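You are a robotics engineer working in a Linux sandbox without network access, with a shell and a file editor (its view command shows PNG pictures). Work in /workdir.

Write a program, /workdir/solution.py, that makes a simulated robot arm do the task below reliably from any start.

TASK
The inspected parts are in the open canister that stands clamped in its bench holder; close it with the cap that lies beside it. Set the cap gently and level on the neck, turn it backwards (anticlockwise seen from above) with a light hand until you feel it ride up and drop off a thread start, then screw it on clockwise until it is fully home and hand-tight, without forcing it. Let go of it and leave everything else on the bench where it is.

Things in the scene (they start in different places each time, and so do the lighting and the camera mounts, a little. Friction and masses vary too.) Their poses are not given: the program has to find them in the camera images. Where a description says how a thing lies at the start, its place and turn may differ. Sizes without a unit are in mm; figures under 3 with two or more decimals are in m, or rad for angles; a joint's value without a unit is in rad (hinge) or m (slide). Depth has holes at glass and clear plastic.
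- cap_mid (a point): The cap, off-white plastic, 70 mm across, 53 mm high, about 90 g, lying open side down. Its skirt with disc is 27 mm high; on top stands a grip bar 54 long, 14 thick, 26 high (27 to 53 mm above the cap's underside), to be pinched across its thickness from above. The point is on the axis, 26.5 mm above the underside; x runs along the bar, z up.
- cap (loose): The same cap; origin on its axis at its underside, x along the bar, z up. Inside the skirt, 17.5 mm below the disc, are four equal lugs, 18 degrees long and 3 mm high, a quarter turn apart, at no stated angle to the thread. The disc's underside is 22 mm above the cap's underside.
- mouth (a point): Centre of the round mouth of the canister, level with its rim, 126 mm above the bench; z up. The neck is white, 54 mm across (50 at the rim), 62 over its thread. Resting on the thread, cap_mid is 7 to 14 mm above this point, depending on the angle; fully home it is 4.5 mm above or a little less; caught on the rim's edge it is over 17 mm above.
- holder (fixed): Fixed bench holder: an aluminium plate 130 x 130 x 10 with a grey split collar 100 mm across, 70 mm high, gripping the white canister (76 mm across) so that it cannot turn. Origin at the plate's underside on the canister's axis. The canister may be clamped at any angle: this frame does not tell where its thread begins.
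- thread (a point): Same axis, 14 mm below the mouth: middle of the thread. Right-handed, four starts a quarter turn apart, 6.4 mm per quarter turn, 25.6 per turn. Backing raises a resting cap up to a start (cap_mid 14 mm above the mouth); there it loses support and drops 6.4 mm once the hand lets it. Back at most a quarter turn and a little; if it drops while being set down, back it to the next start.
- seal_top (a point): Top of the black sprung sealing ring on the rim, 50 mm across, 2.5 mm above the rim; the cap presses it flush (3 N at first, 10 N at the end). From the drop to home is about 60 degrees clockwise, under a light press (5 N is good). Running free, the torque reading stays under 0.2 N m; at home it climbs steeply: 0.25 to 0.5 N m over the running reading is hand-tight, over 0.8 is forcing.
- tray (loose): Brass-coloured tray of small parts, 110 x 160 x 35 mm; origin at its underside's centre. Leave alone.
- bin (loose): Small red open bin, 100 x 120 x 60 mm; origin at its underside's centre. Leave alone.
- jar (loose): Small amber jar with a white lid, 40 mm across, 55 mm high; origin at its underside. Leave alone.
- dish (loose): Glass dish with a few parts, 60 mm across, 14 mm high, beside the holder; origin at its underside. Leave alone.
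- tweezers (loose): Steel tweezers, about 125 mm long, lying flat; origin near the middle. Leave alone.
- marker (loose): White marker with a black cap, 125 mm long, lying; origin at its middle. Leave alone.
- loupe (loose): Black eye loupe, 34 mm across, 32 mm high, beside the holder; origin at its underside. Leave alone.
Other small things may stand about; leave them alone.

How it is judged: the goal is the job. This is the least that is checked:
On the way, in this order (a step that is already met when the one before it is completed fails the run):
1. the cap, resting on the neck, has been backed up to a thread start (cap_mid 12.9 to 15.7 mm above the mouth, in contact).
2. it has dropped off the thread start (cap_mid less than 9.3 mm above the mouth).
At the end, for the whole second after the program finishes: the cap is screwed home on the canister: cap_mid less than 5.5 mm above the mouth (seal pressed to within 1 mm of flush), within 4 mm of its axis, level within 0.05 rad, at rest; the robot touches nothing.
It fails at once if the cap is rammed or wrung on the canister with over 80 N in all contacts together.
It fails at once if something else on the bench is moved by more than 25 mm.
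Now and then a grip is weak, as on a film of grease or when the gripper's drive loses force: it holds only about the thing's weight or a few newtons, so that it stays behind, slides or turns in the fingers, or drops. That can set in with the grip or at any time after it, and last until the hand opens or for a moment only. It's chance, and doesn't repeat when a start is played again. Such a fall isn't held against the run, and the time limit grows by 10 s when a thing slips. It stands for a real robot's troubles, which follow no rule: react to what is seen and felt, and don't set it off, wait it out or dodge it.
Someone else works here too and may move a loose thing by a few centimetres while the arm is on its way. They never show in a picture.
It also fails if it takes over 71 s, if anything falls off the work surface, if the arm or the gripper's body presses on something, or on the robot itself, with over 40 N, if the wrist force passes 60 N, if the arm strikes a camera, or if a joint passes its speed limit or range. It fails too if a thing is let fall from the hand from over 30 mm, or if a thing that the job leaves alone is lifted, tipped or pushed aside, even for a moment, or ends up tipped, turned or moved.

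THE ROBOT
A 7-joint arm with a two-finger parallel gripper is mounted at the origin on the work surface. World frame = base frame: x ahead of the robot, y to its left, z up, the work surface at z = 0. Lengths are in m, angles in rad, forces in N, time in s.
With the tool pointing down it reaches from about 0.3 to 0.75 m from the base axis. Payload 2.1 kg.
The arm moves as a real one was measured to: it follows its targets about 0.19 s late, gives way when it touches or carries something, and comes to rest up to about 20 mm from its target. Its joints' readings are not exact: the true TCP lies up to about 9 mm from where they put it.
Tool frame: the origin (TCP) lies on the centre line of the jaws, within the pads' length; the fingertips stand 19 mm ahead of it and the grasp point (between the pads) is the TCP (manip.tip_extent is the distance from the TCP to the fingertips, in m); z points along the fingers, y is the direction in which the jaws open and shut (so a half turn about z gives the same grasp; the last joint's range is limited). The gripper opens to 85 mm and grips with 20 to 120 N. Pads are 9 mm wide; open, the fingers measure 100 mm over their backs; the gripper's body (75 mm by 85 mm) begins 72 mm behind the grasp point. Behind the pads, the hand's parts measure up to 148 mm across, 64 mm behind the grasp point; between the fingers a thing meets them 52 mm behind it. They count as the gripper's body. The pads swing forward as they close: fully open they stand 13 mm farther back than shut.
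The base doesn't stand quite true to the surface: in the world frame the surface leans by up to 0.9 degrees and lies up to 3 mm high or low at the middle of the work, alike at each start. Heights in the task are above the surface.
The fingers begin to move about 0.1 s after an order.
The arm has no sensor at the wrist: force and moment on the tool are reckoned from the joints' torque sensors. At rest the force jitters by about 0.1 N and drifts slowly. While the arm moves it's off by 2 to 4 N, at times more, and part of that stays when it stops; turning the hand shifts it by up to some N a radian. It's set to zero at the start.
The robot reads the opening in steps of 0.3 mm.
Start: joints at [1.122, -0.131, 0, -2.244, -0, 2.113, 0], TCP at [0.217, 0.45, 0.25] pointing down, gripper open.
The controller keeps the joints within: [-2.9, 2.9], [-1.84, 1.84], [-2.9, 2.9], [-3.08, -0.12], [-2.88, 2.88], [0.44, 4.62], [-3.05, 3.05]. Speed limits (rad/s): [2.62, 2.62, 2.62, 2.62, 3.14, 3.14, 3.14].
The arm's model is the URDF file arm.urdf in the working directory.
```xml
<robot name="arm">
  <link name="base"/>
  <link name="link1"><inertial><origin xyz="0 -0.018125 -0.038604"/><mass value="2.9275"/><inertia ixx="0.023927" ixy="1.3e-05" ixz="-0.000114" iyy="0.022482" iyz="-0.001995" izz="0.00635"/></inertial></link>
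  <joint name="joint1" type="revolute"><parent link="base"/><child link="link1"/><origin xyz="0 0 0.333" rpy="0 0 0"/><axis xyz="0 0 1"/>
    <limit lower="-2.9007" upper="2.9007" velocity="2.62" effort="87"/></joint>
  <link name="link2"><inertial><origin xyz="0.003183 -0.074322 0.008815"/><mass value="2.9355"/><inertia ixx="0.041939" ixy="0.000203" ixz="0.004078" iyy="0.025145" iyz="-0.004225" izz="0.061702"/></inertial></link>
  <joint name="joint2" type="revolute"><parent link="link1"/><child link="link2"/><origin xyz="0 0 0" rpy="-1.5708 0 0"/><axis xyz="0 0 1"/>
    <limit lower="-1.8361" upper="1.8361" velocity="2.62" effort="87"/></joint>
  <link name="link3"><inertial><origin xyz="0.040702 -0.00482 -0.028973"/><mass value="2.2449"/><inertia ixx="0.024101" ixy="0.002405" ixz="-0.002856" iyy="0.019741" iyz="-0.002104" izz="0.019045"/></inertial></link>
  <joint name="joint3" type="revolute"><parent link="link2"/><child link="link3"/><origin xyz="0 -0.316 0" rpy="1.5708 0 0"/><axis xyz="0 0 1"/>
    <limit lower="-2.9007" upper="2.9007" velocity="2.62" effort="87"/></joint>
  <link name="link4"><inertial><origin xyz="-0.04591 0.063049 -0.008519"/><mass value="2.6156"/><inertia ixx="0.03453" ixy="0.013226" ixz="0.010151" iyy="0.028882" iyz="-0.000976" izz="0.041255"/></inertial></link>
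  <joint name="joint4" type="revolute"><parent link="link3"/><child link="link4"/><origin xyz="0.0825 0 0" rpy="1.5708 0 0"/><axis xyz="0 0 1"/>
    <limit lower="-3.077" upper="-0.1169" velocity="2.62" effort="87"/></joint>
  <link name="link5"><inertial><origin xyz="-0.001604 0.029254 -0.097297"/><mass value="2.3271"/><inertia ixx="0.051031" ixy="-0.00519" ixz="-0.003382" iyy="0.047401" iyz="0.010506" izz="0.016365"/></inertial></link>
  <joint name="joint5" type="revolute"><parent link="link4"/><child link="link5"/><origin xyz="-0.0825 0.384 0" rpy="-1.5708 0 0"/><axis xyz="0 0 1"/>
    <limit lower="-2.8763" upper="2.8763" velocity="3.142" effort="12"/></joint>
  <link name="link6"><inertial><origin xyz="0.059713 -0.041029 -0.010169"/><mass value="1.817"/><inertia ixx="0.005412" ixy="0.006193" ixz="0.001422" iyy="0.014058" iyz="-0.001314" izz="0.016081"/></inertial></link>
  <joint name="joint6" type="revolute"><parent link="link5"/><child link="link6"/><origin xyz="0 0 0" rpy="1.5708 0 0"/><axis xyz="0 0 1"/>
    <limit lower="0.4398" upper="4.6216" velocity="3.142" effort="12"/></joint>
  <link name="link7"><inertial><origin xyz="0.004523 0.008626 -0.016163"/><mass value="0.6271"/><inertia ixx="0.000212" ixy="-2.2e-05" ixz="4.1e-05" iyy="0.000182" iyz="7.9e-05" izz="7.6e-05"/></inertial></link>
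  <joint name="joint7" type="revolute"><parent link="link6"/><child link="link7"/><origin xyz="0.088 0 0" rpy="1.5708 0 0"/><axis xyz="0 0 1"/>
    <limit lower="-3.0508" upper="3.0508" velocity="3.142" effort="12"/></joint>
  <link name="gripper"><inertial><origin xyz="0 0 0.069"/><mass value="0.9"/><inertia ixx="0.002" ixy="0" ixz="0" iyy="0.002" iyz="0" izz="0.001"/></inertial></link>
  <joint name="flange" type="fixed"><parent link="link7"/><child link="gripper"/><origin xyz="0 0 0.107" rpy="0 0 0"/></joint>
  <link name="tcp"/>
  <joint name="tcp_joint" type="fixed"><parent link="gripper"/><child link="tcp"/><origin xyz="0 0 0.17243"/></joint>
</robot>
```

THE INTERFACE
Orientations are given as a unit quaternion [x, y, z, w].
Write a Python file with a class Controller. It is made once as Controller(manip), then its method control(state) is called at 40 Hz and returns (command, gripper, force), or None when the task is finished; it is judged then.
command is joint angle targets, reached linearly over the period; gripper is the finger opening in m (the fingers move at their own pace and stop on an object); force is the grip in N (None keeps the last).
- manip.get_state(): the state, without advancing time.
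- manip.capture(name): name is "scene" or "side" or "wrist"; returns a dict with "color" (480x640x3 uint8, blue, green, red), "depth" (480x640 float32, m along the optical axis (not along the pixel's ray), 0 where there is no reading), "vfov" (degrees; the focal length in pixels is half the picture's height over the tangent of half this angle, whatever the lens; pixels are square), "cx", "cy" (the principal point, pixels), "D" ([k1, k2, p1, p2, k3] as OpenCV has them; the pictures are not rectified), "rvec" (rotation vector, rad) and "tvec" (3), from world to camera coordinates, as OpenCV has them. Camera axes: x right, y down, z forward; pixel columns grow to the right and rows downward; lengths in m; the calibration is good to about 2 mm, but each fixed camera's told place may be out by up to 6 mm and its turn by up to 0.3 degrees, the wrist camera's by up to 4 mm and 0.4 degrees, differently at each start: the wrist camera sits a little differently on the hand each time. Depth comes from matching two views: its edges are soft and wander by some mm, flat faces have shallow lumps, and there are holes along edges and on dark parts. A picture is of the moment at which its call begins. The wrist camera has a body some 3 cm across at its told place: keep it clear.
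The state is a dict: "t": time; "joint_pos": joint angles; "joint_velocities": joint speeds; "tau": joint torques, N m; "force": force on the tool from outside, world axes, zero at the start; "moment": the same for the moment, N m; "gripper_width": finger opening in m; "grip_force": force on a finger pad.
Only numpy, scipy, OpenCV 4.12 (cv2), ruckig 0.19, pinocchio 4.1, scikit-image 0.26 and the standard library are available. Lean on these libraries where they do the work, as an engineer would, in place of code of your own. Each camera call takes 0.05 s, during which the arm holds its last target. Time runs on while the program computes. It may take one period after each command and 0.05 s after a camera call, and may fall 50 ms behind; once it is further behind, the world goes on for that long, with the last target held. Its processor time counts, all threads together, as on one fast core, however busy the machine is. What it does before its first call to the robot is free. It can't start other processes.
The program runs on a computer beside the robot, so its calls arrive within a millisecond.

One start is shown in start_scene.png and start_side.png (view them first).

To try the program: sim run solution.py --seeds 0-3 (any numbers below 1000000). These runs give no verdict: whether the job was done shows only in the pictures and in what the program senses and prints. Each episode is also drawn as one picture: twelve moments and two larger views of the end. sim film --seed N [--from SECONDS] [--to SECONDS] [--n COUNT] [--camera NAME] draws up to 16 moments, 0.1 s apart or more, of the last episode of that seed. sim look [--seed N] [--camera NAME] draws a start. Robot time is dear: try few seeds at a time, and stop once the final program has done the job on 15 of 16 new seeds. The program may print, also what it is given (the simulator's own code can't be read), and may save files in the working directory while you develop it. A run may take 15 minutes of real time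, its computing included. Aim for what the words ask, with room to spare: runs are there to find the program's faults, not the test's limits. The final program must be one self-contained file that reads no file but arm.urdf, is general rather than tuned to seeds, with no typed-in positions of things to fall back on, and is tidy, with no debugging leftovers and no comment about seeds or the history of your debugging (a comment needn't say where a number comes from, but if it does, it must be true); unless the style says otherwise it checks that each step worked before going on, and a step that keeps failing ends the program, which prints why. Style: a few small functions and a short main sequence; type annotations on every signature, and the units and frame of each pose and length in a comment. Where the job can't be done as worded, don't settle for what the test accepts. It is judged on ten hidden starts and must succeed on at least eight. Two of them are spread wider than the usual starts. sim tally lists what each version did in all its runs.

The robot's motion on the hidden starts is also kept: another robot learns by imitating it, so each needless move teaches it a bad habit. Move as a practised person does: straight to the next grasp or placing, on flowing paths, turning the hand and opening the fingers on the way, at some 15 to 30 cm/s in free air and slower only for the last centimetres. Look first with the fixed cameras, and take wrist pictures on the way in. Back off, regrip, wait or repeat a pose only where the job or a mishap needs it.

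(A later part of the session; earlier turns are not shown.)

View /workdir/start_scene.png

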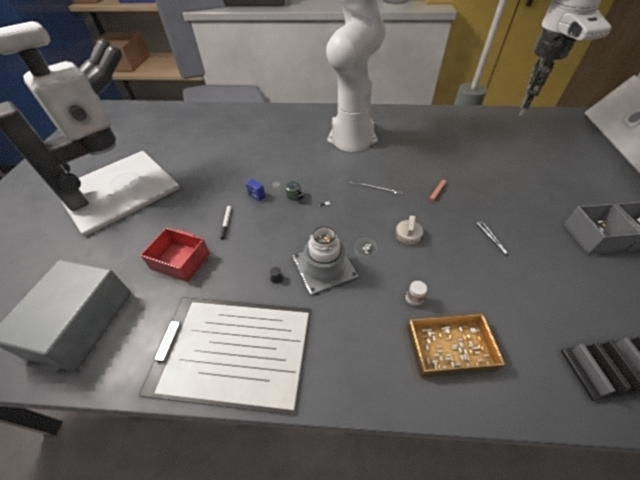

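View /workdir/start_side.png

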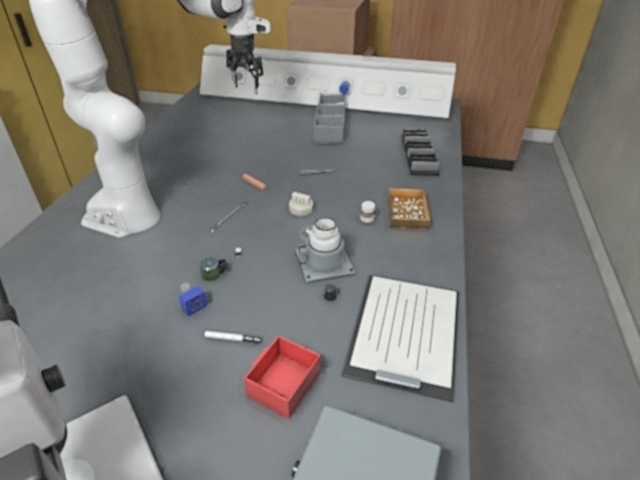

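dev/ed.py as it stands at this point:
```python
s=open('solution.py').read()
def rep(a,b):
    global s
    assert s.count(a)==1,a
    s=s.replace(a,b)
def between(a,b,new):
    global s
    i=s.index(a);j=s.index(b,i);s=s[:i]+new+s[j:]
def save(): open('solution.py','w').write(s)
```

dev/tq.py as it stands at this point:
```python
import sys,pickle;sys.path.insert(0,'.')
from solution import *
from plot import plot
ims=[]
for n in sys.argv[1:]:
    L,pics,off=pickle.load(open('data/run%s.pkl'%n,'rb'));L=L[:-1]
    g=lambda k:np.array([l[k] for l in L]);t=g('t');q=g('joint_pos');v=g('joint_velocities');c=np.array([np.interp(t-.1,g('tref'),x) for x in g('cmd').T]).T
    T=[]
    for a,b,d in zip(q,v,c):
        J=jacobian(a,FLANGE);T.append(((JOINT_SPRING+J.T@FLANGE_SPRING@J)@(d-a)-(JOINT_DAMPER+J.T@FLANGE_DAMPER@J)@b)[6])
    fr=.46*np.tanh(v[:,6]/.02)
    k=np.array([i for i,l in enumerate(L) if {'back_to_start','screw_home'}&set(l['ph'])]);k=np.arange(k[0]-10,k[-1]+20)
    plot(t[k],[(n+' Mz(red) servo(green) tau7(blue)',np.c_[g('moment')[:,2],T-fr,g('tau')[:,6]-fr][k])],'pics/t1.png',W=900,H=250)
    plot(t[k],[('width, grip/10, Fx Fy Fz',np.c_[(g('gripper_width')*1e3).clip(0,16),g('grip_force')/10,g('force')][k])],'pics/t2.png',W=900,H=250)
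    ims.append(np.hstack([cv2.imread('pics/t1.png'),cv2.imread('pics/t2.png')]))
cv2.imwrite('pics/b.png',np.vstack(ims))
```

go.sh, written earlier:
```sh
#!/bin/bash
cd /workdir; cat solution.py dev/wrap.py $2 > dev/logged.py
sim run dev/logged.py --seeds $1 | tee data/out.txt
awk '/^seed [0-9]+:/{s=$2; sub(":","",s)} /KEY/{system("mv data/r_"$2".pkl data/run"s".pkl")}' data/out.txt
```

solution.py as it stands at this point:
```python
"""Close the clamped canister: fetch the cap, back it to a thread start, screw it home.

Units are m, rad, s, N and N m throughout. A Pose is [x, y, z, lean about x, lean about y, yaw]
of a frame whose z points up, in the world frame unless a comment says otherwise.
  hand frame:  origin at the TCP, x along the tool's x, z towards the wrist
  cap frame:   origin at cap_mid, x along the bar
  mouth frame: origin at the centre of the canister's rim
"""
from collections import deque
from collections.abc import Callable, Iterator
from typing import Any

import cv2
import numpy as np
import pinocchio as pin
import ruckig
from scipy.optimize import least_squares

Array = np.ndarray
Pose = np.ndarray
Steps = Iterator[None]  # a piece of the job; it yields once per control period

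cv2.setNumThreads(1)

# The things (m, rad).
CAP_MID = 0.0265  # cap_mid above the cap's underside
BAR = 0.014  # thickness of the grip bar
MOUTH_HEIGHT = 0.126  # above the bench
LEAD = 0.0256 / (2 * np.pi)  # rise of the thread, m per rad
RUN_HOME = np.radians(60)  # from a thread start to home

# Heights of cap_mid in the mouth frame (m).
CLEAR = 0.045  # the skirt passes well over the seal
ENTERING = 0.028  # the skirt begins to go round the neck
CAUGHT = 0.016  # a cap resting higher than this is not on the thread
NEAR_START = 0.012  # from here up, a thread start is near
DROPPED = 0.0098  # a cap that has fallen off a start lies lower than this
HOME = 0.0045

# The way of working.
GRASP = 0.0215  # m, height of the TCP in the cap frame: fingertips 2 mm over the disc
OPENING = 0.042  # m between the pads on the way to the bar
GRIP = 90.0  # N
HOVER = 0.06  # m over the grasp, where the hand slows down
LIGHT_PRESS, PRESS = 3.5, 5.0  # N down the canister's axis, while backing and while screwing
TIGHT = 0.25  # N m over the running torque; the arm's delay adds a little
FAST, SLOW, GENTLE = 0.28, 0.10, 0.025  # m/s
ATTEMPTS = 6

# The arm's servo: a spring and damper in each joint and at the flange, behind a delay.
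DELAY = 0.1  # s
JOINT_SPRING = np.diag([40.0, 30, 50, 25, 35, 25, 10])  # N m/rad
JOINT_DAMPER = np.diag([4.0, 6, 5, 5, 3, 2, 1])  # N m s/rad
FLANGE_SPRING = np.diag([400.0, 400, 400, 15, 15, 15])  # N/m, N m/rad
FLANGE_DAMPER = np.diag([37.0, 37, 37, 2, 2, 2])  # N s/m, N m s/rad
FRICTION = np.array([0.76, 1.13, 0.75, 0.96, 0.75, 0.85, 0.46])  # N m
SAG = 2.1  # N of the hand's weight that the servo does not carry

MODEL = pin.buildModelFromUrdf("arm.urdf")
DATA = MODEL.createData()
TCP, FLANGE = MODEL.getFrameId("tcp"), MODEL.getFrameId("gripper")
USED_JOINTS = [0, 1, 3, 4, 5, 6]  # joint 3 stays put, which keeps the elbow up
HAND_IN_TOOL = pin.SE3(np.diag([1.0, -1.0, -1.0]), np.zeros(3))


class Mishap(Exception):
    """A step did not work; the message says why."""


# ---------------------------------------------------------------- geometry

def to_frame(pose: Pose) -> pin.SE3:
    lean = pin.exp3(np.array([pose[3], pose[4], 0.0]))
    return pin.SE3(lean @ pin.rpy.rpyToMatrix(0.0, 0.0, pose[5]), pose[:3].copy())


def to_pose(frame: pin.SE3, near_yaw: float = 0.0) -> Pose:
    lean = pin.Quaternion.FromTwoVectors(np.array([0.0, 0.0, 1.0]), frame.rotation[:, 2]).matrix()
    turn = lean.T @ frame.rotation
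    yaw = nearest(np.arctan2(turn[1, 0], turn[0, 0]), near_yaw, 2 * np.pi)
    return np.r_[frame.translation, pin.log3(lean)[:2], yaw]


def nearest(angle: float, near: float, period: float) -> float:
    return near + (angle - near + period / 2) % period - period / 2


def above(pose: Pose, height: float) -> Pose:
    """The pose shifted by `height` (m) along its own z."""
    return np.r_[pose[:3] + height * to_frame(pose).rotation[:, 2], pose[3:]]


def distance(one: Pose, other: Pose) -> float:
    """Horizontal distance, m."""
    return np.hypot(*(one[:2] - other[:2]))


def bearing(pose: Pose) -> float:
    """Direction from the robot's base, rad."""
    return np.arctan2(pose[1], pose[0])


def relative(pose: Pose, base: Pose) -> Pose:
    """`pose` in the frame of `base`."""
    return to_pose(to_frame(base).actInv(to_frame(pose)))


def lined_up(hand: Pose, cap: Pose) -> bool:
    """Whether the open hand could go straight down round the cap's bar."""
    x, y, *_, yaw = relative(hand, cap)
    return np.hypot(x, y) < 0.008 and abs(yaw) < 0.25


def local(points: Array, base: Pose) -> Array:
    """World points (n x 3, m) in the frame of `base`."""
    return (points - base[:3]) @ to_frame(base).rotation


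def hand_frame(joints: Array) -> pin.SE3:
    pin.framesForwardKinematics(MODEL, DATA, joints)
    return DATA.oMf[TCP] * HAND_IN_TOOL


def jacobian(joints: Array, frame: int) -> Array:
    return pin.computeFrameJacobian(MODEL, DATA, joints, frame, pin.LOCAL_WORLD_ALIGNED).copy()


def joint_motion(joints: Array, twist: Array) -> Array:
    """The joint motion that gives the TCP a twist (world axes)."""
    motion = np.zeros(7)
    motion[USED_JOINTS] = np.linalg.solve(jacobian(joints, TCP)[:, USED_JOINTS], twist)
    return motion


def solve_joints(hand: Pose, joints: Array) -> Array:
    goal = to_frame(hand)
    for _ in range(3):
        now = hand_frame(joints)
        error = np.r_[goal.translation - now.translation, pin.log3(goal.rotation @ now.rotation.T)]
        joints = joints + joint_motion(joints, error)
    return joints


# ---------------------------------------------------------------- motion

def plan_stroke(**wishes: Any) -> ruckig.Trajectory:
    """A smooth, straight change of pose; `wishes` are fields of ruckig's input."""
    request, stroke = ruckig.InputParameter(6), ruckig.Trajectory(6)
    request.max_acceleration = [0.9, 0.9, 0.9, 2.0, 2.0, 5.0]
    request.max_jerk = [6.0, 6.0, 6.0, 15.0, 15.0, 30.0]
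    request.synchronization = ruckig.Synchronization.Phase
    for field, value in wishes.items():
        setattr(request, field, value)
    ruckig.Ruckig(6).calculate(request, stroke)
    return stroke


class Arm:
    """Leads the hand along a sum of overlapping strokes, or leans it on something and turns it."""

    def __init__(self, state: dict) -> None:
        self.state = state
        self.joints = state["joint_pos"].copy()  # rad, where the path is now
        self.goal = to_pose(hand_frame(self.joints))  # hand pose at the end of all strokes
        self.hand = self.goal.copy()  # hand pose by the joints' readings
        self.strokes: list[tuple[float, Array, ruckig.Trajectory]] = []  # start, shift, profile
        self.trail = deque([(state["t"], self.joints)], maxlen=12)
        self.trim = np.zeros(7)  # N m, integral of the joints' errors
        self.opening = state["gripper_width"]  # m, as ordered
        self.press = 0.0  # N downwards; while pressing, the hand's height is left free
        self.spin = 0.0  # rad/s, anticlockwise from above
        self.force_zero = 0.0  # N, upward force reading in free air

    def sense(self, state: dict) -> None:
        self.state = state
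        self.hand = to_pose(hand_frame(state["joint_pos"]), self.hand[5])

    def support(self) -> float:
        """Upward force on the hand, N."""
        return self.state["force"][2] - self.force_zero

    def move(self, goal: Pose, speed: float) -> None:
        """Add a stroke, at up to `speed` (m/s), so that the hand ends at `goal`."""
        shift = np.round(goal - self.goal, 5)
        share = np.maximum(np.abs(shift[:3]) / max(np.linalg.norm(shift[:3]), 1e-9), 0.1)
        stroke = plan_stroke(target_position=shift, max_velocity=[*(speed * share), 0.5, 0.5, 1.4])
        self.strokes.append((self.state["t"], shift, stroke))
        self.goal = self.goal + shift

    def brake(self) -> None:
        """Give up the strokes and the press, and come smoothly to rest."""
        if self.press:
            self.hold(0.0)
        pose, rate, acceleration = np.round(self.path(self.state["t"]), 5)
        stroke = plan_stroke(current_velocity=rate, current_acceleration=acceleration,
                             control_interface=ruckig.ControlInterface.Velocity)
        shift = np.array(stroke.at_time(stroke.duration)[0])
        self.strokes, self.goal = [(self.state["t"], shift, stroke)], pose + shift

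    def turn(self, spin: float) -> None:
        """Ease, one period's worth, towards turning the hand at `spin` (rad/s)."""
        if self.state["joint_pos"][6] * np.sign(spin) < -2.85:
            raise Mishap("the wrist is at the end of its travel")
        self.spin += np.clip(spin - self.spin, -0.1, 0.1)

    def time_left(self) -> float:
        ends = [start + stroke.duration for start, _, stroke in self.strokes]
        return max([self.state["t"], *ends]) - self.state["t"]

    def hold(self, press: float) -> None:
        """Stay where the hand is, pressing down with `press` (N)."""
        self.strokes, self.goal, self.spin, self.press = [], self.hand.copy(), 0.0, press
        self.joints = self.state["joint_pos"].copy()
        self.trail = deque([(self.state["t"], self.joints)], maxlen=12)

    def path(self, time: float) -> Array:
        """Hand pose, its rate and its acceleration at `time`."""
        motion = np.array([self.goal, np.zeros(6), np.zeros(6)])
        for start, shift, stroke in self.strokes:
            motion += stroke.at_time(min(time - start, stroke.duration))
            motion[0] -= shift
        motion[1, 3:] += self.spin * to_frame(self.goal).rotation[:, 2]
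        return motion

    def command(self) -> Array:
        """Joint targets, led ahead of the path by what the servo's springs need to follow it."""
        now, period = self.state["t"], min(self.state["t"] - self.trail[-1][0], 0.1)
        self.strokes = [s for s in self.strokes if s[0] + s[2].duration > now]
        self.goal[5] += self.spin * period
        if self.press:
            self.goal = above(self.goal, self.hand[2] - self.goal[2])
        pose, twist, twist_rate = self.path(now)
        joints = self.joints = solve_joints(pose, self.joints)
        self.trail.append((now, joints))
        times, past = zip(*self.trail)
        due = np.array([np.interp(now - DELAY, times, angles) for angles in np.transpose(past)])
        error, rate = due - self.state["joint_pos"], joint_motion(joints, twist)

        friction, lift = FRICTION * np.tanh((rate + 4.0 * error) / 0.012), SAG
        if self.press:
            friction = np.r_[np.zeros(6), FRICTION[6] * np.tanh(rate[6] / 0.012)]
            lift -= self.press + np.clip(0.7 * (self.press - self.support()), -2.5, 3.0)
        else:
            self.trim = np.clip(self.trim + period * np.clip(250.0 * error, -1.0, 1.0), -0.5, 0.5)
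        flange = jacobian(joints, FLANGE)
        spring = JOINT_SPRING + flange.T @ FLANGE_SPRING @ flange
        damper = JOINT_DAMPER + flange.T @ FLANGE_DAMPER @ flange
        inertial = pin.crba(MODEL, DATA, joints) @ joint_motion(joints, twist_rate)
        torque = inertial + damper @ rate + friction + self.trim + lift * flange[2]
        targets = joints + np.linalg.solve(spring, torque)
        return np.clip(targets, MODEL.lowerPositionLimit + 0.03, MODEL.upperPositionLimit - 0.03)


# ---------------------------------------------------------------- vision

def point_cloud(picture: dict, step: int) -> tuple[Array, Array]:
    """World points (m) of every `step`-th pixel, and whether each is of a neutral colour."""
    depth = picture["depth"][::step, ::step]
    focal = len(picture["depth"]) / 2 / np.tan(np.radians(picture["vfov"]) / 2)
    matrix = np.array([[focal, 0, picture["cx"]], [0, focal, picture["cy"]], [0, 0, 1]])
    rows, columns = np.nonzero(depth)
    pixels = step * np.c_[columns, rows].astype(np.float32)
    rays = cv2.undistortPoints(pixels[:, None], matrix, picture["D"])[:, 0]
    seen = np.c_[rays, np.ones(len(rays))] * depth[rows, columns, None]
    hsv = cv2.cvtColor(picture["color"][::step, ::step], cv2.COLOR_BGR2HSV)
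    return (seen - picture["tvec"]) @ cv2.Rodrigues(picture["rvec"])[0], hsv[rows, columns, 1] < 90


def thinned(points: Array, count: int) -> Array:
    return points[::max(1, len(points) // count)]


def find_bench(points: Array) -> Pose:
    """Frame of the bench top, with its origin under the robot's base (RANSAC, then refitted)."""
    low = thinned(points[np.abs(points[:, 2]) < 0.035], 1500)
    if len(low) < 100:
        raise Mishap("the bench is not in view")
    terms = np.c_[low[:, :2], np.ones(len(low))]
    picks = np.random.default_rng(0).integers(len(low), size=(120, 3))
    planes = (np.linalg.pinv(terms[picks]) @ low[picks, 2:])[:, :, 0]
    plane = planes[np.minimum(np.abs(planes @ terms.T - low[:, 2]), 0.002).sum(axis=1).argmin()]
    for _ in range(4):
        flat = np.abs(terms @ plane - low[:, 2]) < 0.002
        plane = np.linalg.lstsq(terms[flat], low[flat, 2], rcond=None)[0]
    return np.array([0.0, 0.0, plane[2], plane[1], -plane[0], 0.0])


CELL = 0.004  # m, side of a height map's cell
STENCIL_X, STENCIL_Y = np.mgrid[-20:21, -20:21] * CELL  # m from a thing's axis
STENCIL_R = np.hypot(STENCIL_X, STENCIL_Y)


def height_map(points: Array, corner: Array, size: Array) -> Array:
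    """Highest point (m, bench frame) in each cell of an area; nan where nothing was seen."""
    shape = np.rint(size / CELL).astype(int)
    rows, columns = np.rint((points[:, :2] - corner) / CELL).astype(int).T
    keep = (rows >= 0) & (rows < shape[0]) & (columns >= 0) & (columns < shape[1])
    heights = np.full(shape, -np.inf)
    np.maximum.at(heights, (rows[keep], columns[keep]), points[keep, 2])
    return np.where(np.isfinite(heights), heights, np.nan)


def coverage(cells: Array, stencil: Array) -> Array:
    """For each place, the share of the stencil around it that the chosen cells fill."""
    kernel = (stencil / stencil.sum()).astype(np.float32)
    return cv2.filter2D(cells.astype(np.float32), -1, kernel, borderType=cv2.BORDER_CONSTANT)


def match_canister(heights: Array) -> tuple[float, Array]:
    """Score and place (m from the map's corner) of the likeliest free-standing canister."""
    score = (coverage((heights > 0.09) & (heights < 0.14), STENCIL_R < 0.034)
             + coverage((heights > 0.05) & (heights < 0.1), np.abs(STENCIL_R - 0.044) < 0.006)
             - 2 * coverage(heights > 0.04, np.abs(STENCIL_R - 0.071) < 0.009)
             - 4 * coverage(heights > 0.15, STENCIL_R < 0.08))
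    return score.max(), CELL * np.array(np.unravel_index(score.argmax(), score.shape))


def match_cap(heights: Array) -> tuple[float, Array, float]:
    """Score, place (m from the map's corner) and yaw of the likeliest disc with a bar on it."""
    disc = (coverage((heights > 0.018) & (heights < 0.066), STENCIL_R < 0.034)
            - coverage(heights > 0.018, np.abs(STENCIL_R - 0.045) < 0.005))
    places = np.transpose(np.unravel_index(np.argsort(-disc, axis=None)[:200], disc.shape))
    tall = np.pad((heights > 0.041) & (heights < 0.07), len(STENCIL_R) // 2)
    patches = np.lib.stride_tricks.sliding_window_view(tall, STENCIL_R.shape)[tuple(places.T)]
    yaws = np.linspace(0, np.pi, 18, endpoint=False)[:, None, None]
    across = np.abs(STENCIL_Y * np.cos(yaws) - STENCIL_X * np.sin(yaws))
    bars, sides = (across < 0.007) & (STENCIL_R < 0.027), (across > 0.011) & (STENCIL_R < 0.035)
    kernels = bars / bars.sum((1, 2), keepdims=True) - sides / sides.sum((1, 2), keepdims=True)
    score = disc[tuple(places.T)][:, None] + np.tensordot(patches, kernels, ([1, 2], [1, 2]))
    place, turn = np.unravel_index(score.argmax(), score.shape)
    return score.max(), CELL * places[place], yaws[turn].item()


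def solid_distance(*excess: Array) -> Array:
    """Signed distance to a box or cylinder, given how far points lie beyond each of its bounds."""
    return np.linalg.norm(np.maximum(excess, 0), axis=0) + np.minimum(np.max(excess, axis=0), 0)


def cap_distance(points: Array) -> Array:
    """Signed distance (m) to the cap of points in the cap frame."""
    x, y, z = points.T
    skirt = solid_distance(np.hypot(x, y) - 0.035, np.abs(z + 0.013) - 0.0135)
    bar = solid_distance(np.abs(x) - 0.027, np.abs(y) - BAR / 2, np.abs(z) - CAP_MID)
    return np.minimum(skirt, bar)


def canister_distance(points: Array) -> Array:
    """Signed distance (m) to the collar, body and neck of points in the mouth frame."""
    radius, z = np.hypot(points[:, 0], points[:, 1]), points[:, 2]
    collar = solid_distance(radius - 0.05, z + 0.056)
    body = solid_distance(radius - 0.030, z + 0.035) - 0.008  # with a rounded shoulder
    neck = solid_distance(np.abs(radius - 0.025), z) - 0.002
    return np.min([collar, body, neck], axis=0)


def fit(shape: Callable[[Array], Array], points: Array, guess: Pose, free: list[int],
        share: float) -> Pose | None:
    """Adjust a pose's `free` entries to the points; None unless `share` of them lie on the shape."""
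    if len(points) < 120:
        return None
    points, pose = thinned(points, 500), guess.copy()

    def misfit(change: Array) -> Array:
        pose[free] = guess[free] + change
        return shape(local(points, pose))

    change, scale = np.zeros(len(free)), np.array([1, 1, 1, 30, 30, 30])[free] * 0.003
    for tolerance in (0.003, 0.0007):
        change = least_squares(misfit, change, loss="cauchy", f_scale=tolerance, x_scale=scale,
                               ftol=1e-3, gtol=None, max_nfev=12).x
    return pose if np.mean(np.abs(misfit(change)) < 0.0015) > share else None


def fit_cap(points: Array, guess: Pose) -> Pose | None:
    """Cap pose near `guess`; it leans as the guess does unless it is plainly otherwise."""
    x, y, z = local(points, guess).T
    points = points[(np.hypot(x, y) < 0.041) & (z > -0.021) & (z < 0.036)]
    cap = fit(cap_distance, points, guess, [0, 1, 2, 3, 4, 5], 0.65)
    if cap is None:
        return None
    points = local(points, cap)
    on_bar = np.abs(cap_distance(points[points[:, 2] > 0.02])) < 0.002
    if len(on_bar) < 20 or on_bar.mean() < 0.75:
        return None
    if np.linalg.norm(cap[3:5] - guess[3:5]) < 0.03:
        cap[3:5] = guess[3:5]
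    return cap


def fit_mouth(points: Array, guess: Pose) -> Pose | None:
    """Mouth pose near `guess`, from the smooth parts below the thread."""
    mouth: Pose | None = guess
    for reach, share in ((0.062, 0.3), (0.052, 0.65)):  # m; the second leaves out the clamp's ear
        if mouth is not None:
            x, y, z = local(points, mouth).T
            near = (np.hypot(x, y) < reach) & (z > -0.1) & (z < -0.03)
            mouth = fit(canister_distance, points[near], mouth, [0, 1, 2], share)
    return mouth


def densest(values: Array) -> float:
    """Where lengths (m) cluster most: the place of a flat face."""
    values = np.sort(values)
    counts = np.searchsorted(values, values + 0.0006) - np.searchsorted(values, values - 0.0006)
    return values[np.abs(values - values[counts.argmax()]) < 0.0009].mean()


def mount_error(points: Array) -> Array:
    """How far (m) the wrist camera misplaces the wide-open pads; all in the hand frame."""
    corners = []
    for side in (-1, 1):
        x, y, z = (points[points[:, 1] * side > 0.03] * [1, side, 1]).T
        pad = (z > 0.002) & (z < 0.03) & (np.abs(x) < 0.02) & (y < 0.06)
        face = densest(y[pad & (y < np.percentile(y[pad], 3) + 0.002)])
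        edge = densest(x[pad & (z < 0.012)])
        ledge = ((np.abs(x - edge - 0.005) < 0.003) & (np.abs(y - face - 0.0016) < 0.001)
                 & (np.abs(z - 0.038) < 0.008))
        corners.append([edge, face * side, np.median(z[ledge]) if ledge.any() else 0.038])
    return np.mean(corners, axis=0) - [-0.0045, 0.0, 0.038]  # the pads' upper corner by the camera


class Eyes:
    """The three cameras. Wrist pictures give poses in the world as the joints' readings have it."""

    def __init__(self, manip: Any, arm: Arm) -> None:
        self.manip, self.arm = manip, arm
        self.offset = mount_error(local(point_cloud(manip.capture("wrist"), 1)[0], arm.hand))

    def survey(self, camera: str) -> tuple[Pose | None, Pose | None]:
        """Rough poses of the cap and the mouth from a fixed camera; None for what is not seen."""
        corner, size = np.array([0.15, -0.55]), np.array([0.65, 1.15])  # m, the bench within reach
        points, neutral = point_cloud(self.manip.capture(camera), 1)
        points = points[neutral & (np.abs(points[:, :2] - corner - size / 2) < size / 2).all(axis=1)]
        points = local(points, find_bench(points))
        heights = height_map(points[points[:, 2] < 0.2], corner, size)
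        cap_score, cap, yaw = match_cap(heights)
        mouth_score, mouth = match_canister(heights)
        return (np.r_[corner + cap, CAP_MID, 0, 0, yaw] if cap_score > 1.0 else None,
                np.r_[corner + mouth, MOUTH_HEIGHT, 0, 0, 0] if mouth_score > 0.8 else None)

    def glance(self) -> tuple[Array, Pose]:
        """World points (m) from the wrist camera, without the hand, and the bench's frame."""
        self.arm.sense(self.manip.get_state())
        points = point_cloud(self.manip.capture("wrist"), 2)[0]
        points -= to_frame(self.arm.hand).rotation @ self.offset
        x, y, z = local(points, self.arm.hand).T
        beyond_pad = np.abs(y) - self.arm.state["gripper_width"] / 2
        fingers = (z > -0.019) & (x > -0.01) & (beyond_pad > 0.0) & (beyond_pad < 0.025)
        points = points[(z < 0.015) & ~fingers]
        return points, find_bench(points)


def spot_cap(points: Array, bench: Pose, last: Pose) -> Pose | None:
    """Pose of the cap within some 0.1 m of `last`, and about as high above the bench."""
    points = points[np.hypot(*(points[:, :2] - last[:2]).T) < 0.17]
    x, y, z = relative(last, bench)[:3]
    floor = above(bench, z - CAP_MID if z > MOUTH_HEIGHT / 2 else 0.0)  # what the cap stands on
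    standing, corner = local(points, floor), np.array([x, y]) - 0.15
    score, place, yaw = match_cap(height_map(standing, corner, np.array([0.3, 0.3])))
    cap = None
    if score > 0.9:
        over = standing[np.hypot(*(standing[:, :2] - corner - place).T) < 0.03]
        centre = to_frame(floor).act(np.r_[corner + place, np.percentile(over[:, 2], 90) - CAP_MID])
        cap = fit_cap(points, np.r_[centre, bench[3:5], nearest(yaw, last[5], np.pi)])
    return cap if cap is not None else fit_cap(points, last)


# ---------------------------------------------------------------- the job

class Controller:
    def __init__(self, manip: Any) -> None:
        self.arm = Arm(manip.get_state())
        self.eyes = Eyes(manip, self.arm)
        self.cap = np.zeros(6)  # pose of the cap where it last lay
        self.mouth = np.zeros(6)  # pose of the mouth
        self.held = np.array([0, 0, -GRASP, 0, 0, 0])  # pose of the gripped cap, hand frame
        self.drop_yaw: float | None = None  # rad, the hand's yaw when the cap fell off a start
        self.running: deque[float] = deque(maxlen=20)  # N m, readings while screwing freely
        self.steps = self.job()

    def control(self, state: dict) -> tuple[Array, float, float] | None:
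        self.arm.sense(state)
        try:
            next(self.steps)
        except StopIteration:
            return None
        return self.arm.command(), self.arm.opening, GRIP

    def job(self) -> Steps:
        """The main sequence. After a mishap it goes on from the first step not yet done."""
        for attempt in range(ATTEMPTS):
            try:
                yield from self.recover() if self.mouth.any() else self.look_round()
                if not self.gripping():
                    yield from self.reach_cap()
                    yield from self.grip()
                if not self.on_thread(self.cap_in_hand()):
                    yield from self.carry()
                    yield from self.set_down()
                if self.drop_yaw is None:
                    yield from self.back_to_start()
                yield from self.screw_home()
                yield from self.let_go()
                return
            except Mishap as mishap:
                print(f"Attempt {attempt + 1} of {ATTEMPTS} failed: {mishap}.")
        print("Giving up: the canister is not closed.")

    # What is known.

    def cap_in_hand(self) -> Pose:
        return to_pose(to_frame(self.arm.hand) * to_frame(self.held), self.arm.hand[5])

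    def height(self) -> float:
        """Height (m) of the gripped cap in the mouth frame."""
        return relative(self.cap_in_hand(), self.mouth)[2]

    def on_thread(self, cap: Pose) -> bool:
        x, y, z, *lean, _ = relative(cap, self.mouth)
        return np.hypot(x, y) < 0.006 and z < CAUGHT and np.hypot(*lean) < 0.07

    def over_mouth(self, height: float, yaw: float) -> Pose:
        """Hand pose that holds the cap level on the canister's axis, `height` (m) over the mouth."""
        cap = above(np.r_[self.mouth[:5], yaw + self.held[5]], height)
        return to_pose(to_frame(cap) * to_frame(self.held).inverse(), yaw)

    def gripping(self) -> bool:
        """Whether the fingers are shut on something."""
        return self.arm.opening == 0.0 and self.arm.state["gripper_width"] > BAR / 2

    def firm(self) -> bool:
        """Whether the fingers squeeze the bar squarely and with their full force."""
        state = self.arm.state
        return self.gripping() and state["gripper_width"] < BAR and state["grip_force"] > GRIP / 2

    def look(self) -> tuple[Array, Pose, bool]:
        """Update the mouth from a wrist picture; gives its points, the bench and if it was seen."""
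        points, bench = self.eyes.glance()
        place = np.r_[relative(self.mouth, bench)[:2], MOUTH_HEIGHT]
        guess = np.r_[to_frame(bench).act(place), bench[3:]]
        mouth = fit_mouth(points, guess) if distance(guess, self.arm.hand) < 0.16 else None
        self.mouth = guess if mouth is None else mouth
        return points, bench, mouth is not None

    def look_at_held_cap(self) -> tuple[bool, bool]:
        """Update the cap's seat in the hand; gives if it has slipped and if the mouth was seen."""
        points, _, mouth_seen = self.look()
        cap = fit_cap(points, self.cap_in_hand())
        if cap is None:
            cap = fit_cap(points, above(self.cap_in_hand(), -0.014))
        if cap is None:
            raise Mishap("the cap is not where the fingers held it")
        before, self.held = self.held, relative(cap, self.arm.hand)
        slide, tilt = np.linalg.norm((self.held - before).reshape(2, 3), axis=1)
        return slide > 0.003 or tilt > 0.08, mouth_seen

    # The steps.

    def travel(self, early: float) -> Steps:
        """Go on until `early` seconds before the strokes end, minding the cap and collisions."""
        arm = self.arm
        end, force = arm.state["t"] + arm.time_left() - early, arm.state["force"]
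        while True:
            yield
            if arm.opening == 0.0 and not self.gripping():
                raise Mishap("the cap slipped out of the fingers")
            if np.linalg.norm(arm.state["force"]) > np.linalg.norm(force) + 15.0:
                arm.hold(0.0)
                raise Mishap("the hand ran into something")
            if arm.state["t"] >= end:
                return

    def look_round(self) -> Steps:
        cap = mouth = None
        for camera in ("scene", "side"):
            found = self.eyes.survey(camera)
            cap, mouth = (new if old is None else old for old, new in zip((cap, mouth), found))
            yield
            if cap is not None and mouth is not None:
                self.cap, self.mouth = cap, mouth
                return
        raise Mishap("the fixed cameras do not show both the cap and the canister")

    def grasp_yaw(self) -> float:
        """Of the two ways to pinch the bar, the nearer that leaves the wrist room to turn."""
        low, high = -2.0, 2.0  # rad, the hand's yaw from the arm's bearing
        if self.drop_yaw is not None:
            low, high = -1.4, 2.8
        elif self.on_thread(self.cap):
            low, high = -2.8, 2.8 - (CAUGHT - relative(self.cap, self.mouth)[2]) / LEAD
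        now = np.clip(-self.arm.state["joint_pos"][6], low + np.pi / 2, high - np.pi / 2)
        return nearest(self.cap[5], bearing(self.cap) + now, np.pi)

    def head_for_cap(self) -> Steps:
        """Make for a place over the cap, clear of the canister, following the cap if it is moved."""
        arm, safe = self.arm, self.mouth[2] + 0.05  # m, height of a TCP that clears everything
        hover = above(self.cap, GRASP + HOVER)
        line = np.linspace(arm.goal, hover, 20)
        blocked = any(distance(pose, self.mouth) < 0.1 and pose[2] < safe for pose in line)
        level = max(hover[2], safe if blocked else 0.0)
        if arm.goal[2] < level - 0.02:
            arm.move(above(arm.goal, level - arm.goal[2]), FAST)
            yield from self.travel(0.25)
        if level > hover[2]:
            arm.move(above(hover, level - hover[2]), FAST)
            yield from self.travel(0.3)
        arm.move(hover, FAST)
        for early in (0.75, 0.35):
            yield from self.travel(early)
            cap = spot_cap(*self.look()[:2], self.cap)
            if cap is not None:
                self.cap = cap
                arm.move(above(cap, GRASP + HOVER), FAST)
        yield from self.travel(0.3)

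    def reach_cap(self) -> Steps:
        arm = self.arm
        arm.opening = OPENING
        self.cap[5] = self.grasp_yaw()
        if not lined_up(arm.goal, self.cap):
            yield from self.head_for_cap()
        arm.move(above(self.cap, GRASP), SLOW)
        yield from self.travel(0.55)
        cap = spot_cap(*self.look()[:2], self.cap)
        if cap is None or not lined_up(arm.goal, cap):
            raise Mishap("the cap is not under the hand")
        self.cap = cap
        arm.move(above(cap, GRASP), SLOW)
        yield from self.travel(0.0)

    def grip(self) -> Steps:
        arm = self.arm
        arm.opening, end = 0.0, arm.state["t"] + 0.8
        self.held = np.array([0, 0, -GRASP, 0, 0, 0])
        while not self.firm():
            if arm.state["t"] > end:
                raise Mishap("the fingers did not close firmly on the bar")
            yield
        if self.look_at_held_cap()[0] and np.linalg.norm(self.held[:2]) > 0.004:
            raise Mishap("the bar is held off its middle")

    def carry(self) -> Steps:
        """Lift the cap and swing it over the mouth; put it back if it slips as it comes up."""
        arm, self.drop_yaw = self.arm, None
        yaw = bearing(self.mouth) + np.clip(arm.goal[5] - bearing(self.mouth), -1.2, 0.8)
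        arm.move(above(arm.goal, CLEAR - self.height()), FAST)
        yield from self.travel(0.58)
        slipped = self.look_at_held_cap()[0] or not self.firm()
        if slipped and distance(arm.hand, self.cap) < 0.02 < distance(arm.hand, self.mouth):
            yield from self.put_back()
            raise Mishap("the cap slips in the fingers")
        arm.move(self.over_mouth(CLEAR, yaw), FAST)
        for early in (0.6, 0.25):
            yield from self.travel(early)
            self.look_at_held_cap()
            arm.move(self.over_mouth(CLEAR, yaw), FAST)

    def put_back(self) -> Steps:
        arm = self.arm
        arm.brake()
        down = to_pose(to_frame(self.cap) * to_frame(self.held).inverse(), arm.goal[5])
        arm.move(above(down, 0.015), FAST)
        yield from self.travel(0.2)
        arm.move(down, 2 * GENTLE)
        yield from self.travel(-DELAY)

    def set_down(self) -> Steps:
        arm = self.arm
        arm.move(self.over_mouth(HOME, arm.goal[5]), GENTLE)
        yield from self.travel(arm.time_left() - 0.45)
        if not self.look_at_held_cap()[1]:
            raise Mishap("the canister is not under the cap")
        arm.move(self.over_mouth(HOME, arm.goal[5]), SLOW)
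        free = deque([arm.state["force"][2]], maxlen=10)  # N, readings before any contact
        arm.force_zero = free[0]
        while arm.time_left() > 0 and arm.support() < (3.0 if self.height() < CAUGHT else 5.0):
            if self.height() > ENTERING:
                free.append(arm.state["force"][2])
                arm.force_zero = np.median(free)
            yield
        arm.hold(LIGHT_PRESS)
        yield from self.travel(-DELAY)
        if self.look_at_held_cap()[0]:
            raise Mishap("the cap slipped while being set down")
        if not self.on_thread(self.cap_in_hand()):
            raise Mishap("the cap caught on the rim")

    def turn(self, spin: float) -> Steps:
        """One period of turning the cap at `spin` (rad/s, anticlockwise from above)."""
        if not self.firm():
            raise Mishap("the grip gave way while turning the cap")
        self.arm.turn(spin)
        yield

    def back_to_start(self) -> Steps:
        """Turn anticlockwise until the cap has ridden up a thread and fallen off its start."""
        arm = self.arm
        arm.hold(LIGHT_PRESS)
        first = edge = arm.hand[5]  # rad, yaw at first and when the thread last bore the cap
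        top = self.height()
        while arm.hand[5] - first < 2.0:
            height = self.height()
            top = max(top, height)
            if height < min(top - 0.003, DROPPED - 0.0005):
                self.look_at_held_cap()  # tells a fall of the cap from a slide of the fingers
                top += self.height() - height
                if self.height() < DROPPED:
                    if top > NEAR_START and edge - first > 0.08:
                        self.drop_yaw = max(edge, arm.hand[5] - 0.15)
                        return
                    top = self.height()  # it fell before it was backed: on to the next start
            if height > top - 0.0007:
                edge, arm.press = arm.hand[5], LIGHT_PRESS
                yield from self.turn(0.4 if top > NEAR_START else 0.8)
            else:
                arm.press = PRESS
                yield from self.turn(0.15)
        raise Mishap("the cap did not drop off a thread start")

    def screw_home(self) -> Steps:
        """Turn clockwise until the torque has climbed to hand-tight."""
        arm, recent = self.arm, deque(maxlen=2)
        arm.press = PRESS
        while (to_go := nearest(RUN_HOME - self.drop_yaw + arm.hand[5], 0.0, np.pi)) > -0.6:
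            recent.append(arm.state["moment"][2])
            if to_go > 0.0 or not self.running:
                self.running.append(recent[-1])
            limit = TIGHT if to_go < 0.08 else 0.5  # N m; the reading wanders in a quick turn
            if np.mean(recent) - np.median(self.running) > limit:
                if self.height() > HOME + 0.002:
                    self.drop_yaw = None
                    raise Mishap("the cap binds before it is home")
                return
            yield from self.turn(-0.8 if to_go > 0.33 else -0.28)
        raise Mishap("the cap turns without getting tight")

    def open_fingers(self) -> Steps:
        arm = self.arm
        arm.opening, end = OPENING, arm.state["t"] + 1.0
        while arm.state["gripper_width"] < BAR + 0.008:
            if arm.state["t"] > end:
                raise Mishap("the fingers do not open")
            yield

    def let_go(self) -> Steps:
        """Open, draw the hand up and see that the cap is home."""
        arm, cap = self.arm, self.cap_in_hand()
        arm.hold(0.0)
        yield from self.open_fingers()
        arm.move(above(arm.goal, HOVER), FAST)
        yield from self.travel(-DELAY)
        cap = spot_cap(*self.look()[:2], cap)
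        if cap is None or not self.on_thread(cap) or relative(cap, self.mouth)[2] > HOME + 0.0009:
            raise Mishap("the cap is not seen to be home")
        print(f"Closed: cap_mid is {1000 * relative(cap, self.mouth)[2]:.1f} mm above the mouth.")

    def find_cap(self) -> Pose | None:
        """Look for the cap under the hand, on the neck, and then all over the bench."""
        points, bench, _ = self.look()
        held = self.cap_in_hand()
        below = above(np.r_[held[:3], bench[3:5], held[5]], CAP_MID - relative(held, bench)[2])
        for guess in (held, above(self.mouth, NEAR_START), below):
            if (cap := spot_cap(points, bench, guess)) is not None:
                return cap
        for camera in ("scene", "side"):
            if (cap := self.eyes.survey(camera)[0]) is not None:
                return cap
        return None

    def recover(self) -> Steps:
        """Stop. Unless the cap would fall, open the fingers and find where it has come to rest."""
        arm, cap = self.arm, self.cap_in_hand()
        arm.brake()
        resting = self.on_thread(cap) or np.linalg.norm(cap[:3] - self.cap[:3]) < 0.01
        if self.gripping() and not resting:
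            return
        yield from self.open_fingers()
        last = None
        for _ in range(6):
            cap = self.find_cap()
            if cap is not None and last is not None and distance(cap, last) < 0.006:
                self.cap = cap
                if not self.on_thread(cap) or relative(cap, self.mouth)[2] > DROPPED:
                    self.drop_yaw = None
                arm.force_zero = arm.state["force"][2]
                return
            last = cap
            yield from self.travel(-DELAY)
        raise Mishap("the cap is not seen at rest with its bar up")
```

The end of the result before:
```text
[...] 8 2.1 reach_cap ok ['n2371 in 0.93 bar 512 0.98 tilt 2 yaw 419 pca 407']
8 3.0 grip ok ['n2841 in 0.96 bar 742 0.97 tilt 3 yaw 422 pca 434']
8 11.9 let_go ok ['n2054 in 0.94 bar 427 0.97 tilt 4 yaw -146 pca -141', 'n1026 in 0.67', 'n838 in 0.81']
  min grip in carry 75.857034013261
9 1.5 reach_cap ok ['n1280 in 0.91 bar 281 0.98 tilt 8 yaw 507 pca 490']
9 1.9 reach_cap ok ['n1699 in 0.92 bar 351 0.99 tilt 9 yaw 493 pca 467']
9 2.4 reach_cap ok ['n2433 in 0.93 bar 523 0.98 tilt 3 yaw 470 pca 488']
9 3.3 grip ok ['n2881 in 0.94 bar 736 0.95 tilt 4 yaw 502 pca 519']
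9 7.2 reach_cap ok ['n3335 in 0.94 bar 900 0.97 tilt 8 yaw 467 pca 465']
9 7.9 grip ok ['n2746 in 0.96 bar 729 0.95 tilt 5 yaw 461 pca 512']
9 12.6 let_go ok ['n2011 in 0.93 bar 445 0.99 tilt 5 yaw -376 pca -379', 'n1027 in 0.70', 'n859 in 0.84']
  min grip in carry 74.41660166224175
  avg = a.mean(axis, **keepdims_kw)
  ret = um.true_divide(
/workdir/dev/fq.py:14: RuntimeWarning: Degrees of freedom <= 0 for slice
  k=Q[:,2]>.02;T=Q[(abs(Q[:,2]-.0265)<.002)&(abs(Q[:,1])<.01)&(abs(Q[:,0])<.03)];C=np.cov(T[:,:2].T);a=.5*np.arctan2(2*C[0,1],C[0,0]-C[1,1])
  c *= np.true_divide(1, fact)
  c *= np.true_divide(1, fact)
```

```bash
cd /workdir; cat > dev/edit3.py <<'E'
from ed import *
rep("np.diag([4.0, 6, 5, 5, 3, 2, 1])","np.diag([4.0, 6, 5, 5, 3, 2, 0.8])")
rep("ATTEMPTS = 6","ATTEMPTS = 9")
rep("return np.hypot(x, y) < 0.008 and abs(yaw) < 0.25","return abs(x) < 0.02 and abs(y) < 0.009 and abs(yaw) < 0.25")
rep('''        self.trail = deque([(state["t"], self.joints)], maxlen=12)
''','''        self.trail = deque([(state["t"], self.joints)], maxlen=12)  # times and joints of the path
        self.orders = self.trail.copy()  # times and joint targets sent
''')
rep('''    def move(self, goal''','''    def wrist_torque(self) -> float:
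        """Clockwise torque (N m) of the last joint's servo, the joint's own friction included.

        It is reckoned from how far the joint lags its target, since the sensed moment wanders
        by more than a hand-tight torque while the hand turns.
        """
        joints, speeds = self.state["joint_pos"], self.state["joint_velocities"]
        spring, damper = servo_gains(joints)
        return spring[6] @ (delayed(self.orders, self.state["t"]) - joints) - damper[6] @ speeds

    def move(self, goal''')
between("        times, past = zip","\n        friction, lift",'''        error, rate = delayed(self.trail, now) - self.state["joint_pos"], joint_motion(joints, twist)
''')
between("        flange = jacobian(joints, FLANGE)","\n\n# ------",'''        spring, damper = servo_gains(joints)
        inertial = pin.crba(MODEL, DATA, joints) @ joint_motion(joints, twist_rate)
        torque = inertial + damper @ rate + friction + self.trim + lift * jacobian(joints, FLANGE)[2]
        targets = np.clip(joints + np.linalg.solve(spring, torque),
                          MODEL.lowerPositionLimit + 0.03, MODEL.upperPositionLimit - 0.03)
        self.orders.append((now, targets))
        return targets
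''')
rep('''def plan_stroke''','''def servo_gains(joints: Array) -> tuple[Array, Array]:
    """The servo's stiffness (N m/rad) and damping (N m s/rad) as the joints feel them."""
    flange = jacobian(joints, FLANGE)
    return (JOINT_SPRING + flange.T @ FLANGE_SPRING @ flange,
            JOINT_DAMPER + flange.T @ FLANGE_DAMPER @ flange)


def delayed(record: deque, now: float) -> Array:
    """The joint angles (rad), out of a record of times and angles, that reach the servo `now`."""
    times, joints = zip(*record)
    return np.array([np.interp(now - DELAY, times, angles) for angles in np.transpose(joints)])


def plan_stroke''')
rep("self.running: deque[float] = deque(maxlen=20)  # N m, readings while screwing freely","self.running = deque([FRICTION[6] + 0.2] * 20, maxlen=20)  # N m, torques while running free")
between("            recent.append(","                if self.height() > HOME + 0.002",'''            recent.append(arm.wrist_torque())
            if to_go > 0.0 and arm.state["joint_velocities"][6] > 0.2:
                self.running.append(recent[-1])
            if np.mean(recent) - np.median(self.running) > (TIGHT if to_go < 0.15 else 0.4):
''')
rep('''        slide, tilt = np.linalg.norm((self.held - before).reshape(2, 3), axis=1)
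        return slide > 0.003 or tilt > 0.08, mouth_seen''','''        change = self.held - before
        return np.linalg.norm(change[:3]) > 0.003 or np.linalg.norm(change[3:5]) > 0.05, mouth_seen''')
between("        for early in (0.75, 0.35):","    def reach_cap",'''        for early in (0.75, 0.35, 0.15, 0.0):
            yield from self.travel(early)
            cap = spot_cap(*self.look()[:2], self.cap)
            if cap is not None:
                self.cap = cap
                arm.move(above(cap, GRASP + HOVER), FAST)
                if early < 0.5:
                    yield from self.travel(0.3)
                    return
        raise Mishap("the wrist camera does not show the cap")

''')
rep("yield from self.travel(0.55)","yield from self.travel(0.6)")
save()
E
python3 dev/edit3.py
cat > dev/sv.py <<'E'
import sys,pickle,glob;sys.path.insert(0,'.')
import solution
from solution import *
class M:
    def capture(s,n):return s.p
mc,mm=solution.match_cap,solution.match_canister
def wrap(f,name,R):
    def g(H):
        r=f(H);i,j=np.rint(r[1]/CELL).astype(int);H=H.copy();H[max(0,i-R):i+R,max(0,j-R):j+R]=0;r2=f(H)
        print(name,(r[1]+[.15,-.55]).round(3),'%.2f'%r[0],'next',(r2[1]+[.15,-.55]).round(2),'%.2f'%r2[0],end=' | ');return r
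    return g
solution.match_cap=wrap(mc,'cap',14);solution.match_canister=wrap(mm,'can',25)
e=Eyes.__new__(Eyes);e.manip=m=M()
for f in sorted(glob.glob('data/run*.pkl')):
    m.p=pickle.load(open(f,'rb'))[1][1][2];e.survey('');print(f)
for f in sorted(glob.glob('data/s_*.pkl')):
    m.p=pickle.load(open(f,'rb'))['side'];e.survey('');print('side')
E
python3 dev/sv.py; bash dev/go.sh 4-6;  python3 dev/tq.py 4 5 6
```

View /workdir/pics/b.png

```text
cap [0.462 0.174] 1.40 next [0.73 0.03] 1.07 | can [ 0.53 -0.09] 1.38 next [ 0.73 -0.55] 0.26 | data/run0.pkl
cap [0.442 0.31 ] 1.49 next [0.68 0.09] 1.12 | can [0.434 0.018] 1.33 next [ 0.74 -0.55] 0.28 | data/run1.pkl
cap [0.65 0.13] 1.80 next [0.7  0.06] 0.97 | can [ 0.438 -0.05 ] 1.24 next [ 0.73 -0.55] 0.32 | data/run2.pkl
cap [0.466 0.286] 1.53 next [0.72 0.15] 1.03 | can [ 0.506 -0.186] 1.31 next [ 0.73 -0.54] 0.35 | data/run3.pkl
cap [0.602 0.246] 1.76 next [0.69 0.03] 1.08 | can [ 0.518 -0.158] 1.35 next [ 0.73 -0.54] 0.30 | data/run4.pkl
cap [0.59  0.158] 1.64 next [0.69 0.16] 0.93 | can [ 0.606 -0.098] 1.44 next [ 0.74 -0.55] 0.24 | data/run5.pkl
cap [0.614 0.33 ] 1.62 next [0.65 0.17] 1.02 | can [ 0.482 -0.07 ] 1.33 next [ 0.74 -0.54] 0.34 | data/run6.pkl
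cap [0.586 0.038] 1.81 next [0.67 0.11] 1.07 | can [ 0.498 -0.154] 1.34 next [ 0.73 -0.55] 0.25 | data/run7.pkl
cap [0.526 0.242] 1.46 next [0.68 0.09] 1.09 | can [ 0.55  -0.162] 1.40 next [ 0.74 -0.55] 0.21 | data/run8.pkl
cap [0.63 0.29] 1.61 next [0.7  0.08] 1.04 | can [ 0.498 -0.102] 1.35 next [ 0.73 -0.55] 0.31 | data/run9.pkl
cap [ 0.326 -0.298] 1.13 next [0.45 0.31] 0.95 | can [0.43  0.014] 1.17 next [ 0.73 -0.54] 0.24 | side
cap [ 0.326 -0.162] 0.86 next [0.66 0.18] 0.86 | can [ 0.478 -0.07 ] 1.30 next [ 0.74 -0.55] 0.42 | side
cap [0.598 0.246] 1.17 next [0.7  0.03] 0.75 | can [ 0.514 -0.158] 1.38 next [ 0.73 -0.53] 0.24 | side
cap [0.586 0.038] 1.32 next [0.67 0.11] 0.80 | can [ 0.494 -0.158] 1.41 next [ 0.73 -0.55] 0.34 | side
cap [ 0.326 -0.298] 1.19 next [0.46 0.17] 1.01 | can [ 0.53 -0.09] 1.27 next [ 0.73 -0.55] 0.28 | side
cap [0.586 0.15 ] 1.15 next [ 0.32 -0.29] 0.95 | can [ 0.602 -0.098] 1.30 next [ 0.73 -0.55] 0.23 | side
cap [0.466 0.29 ] 1.14 next [ 0.32 -0.16] 1.01 | can [ 0.506 -0.19 ] 1.34 next [ 0.74 -0.55] 0.35 | side
cap [0.654 0.13 ] 1.19 next [0.71 0.07] 0.77 | can [ 0.442 -0.05 ] 1.36 next [ 0.74 -0.54] 0.48 | side
seed 4: ran (17.85 s)
  peaks (forces smoothed over 0.04 s; joint_speed as a share of its limit): {'wrist_N': 6.39, 'joint_speed': 0.28}
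  printed:
    [5.12] Attempt 1 of 9 failed: the cap slips in the fingers.
    [16.50] Closed: cap_mid is 4.2 mm above the mouth.
    KEY 0.10706
seed 5: ran (12.24 s, 0.07 s of it while the program computed)
  peaks (forces smoothed over 0.04 s; joint_speed as a share of its limit): {'wrist_N': 7.71, 'joint_speed': 0.27}
  printed:
    [10.89] Closed: cap_mid is 4.3 mm above the mouth.
    KEY 0.14257
seed 6: ran (17.94 s, 0.07 s of it while the program computed)
  peaks (forces smoothed over 0.04 s; joint_speed as a share of its limit): {'wrist_N': 7.68, 'joint_speed': 0.32}
  printed:
    [3.59] Attempt 1 of 9 failed: the cap slipped out of the fingers.
    [7.49] Attempt 2 of 9 failed: the cap slips in the fingers.
    [16.59] Closed: cap_mid is 4.4 mm above the mouth.
    KEY 0.10448
seed 4 drawn, picture: /workdir/pics/film_22_4.png
seed 5 drawn, picture: /workdir/pics/film_22_5.png
seed 6 drawn, picture: /workdir/pics/film_22_6.png
3 run
```

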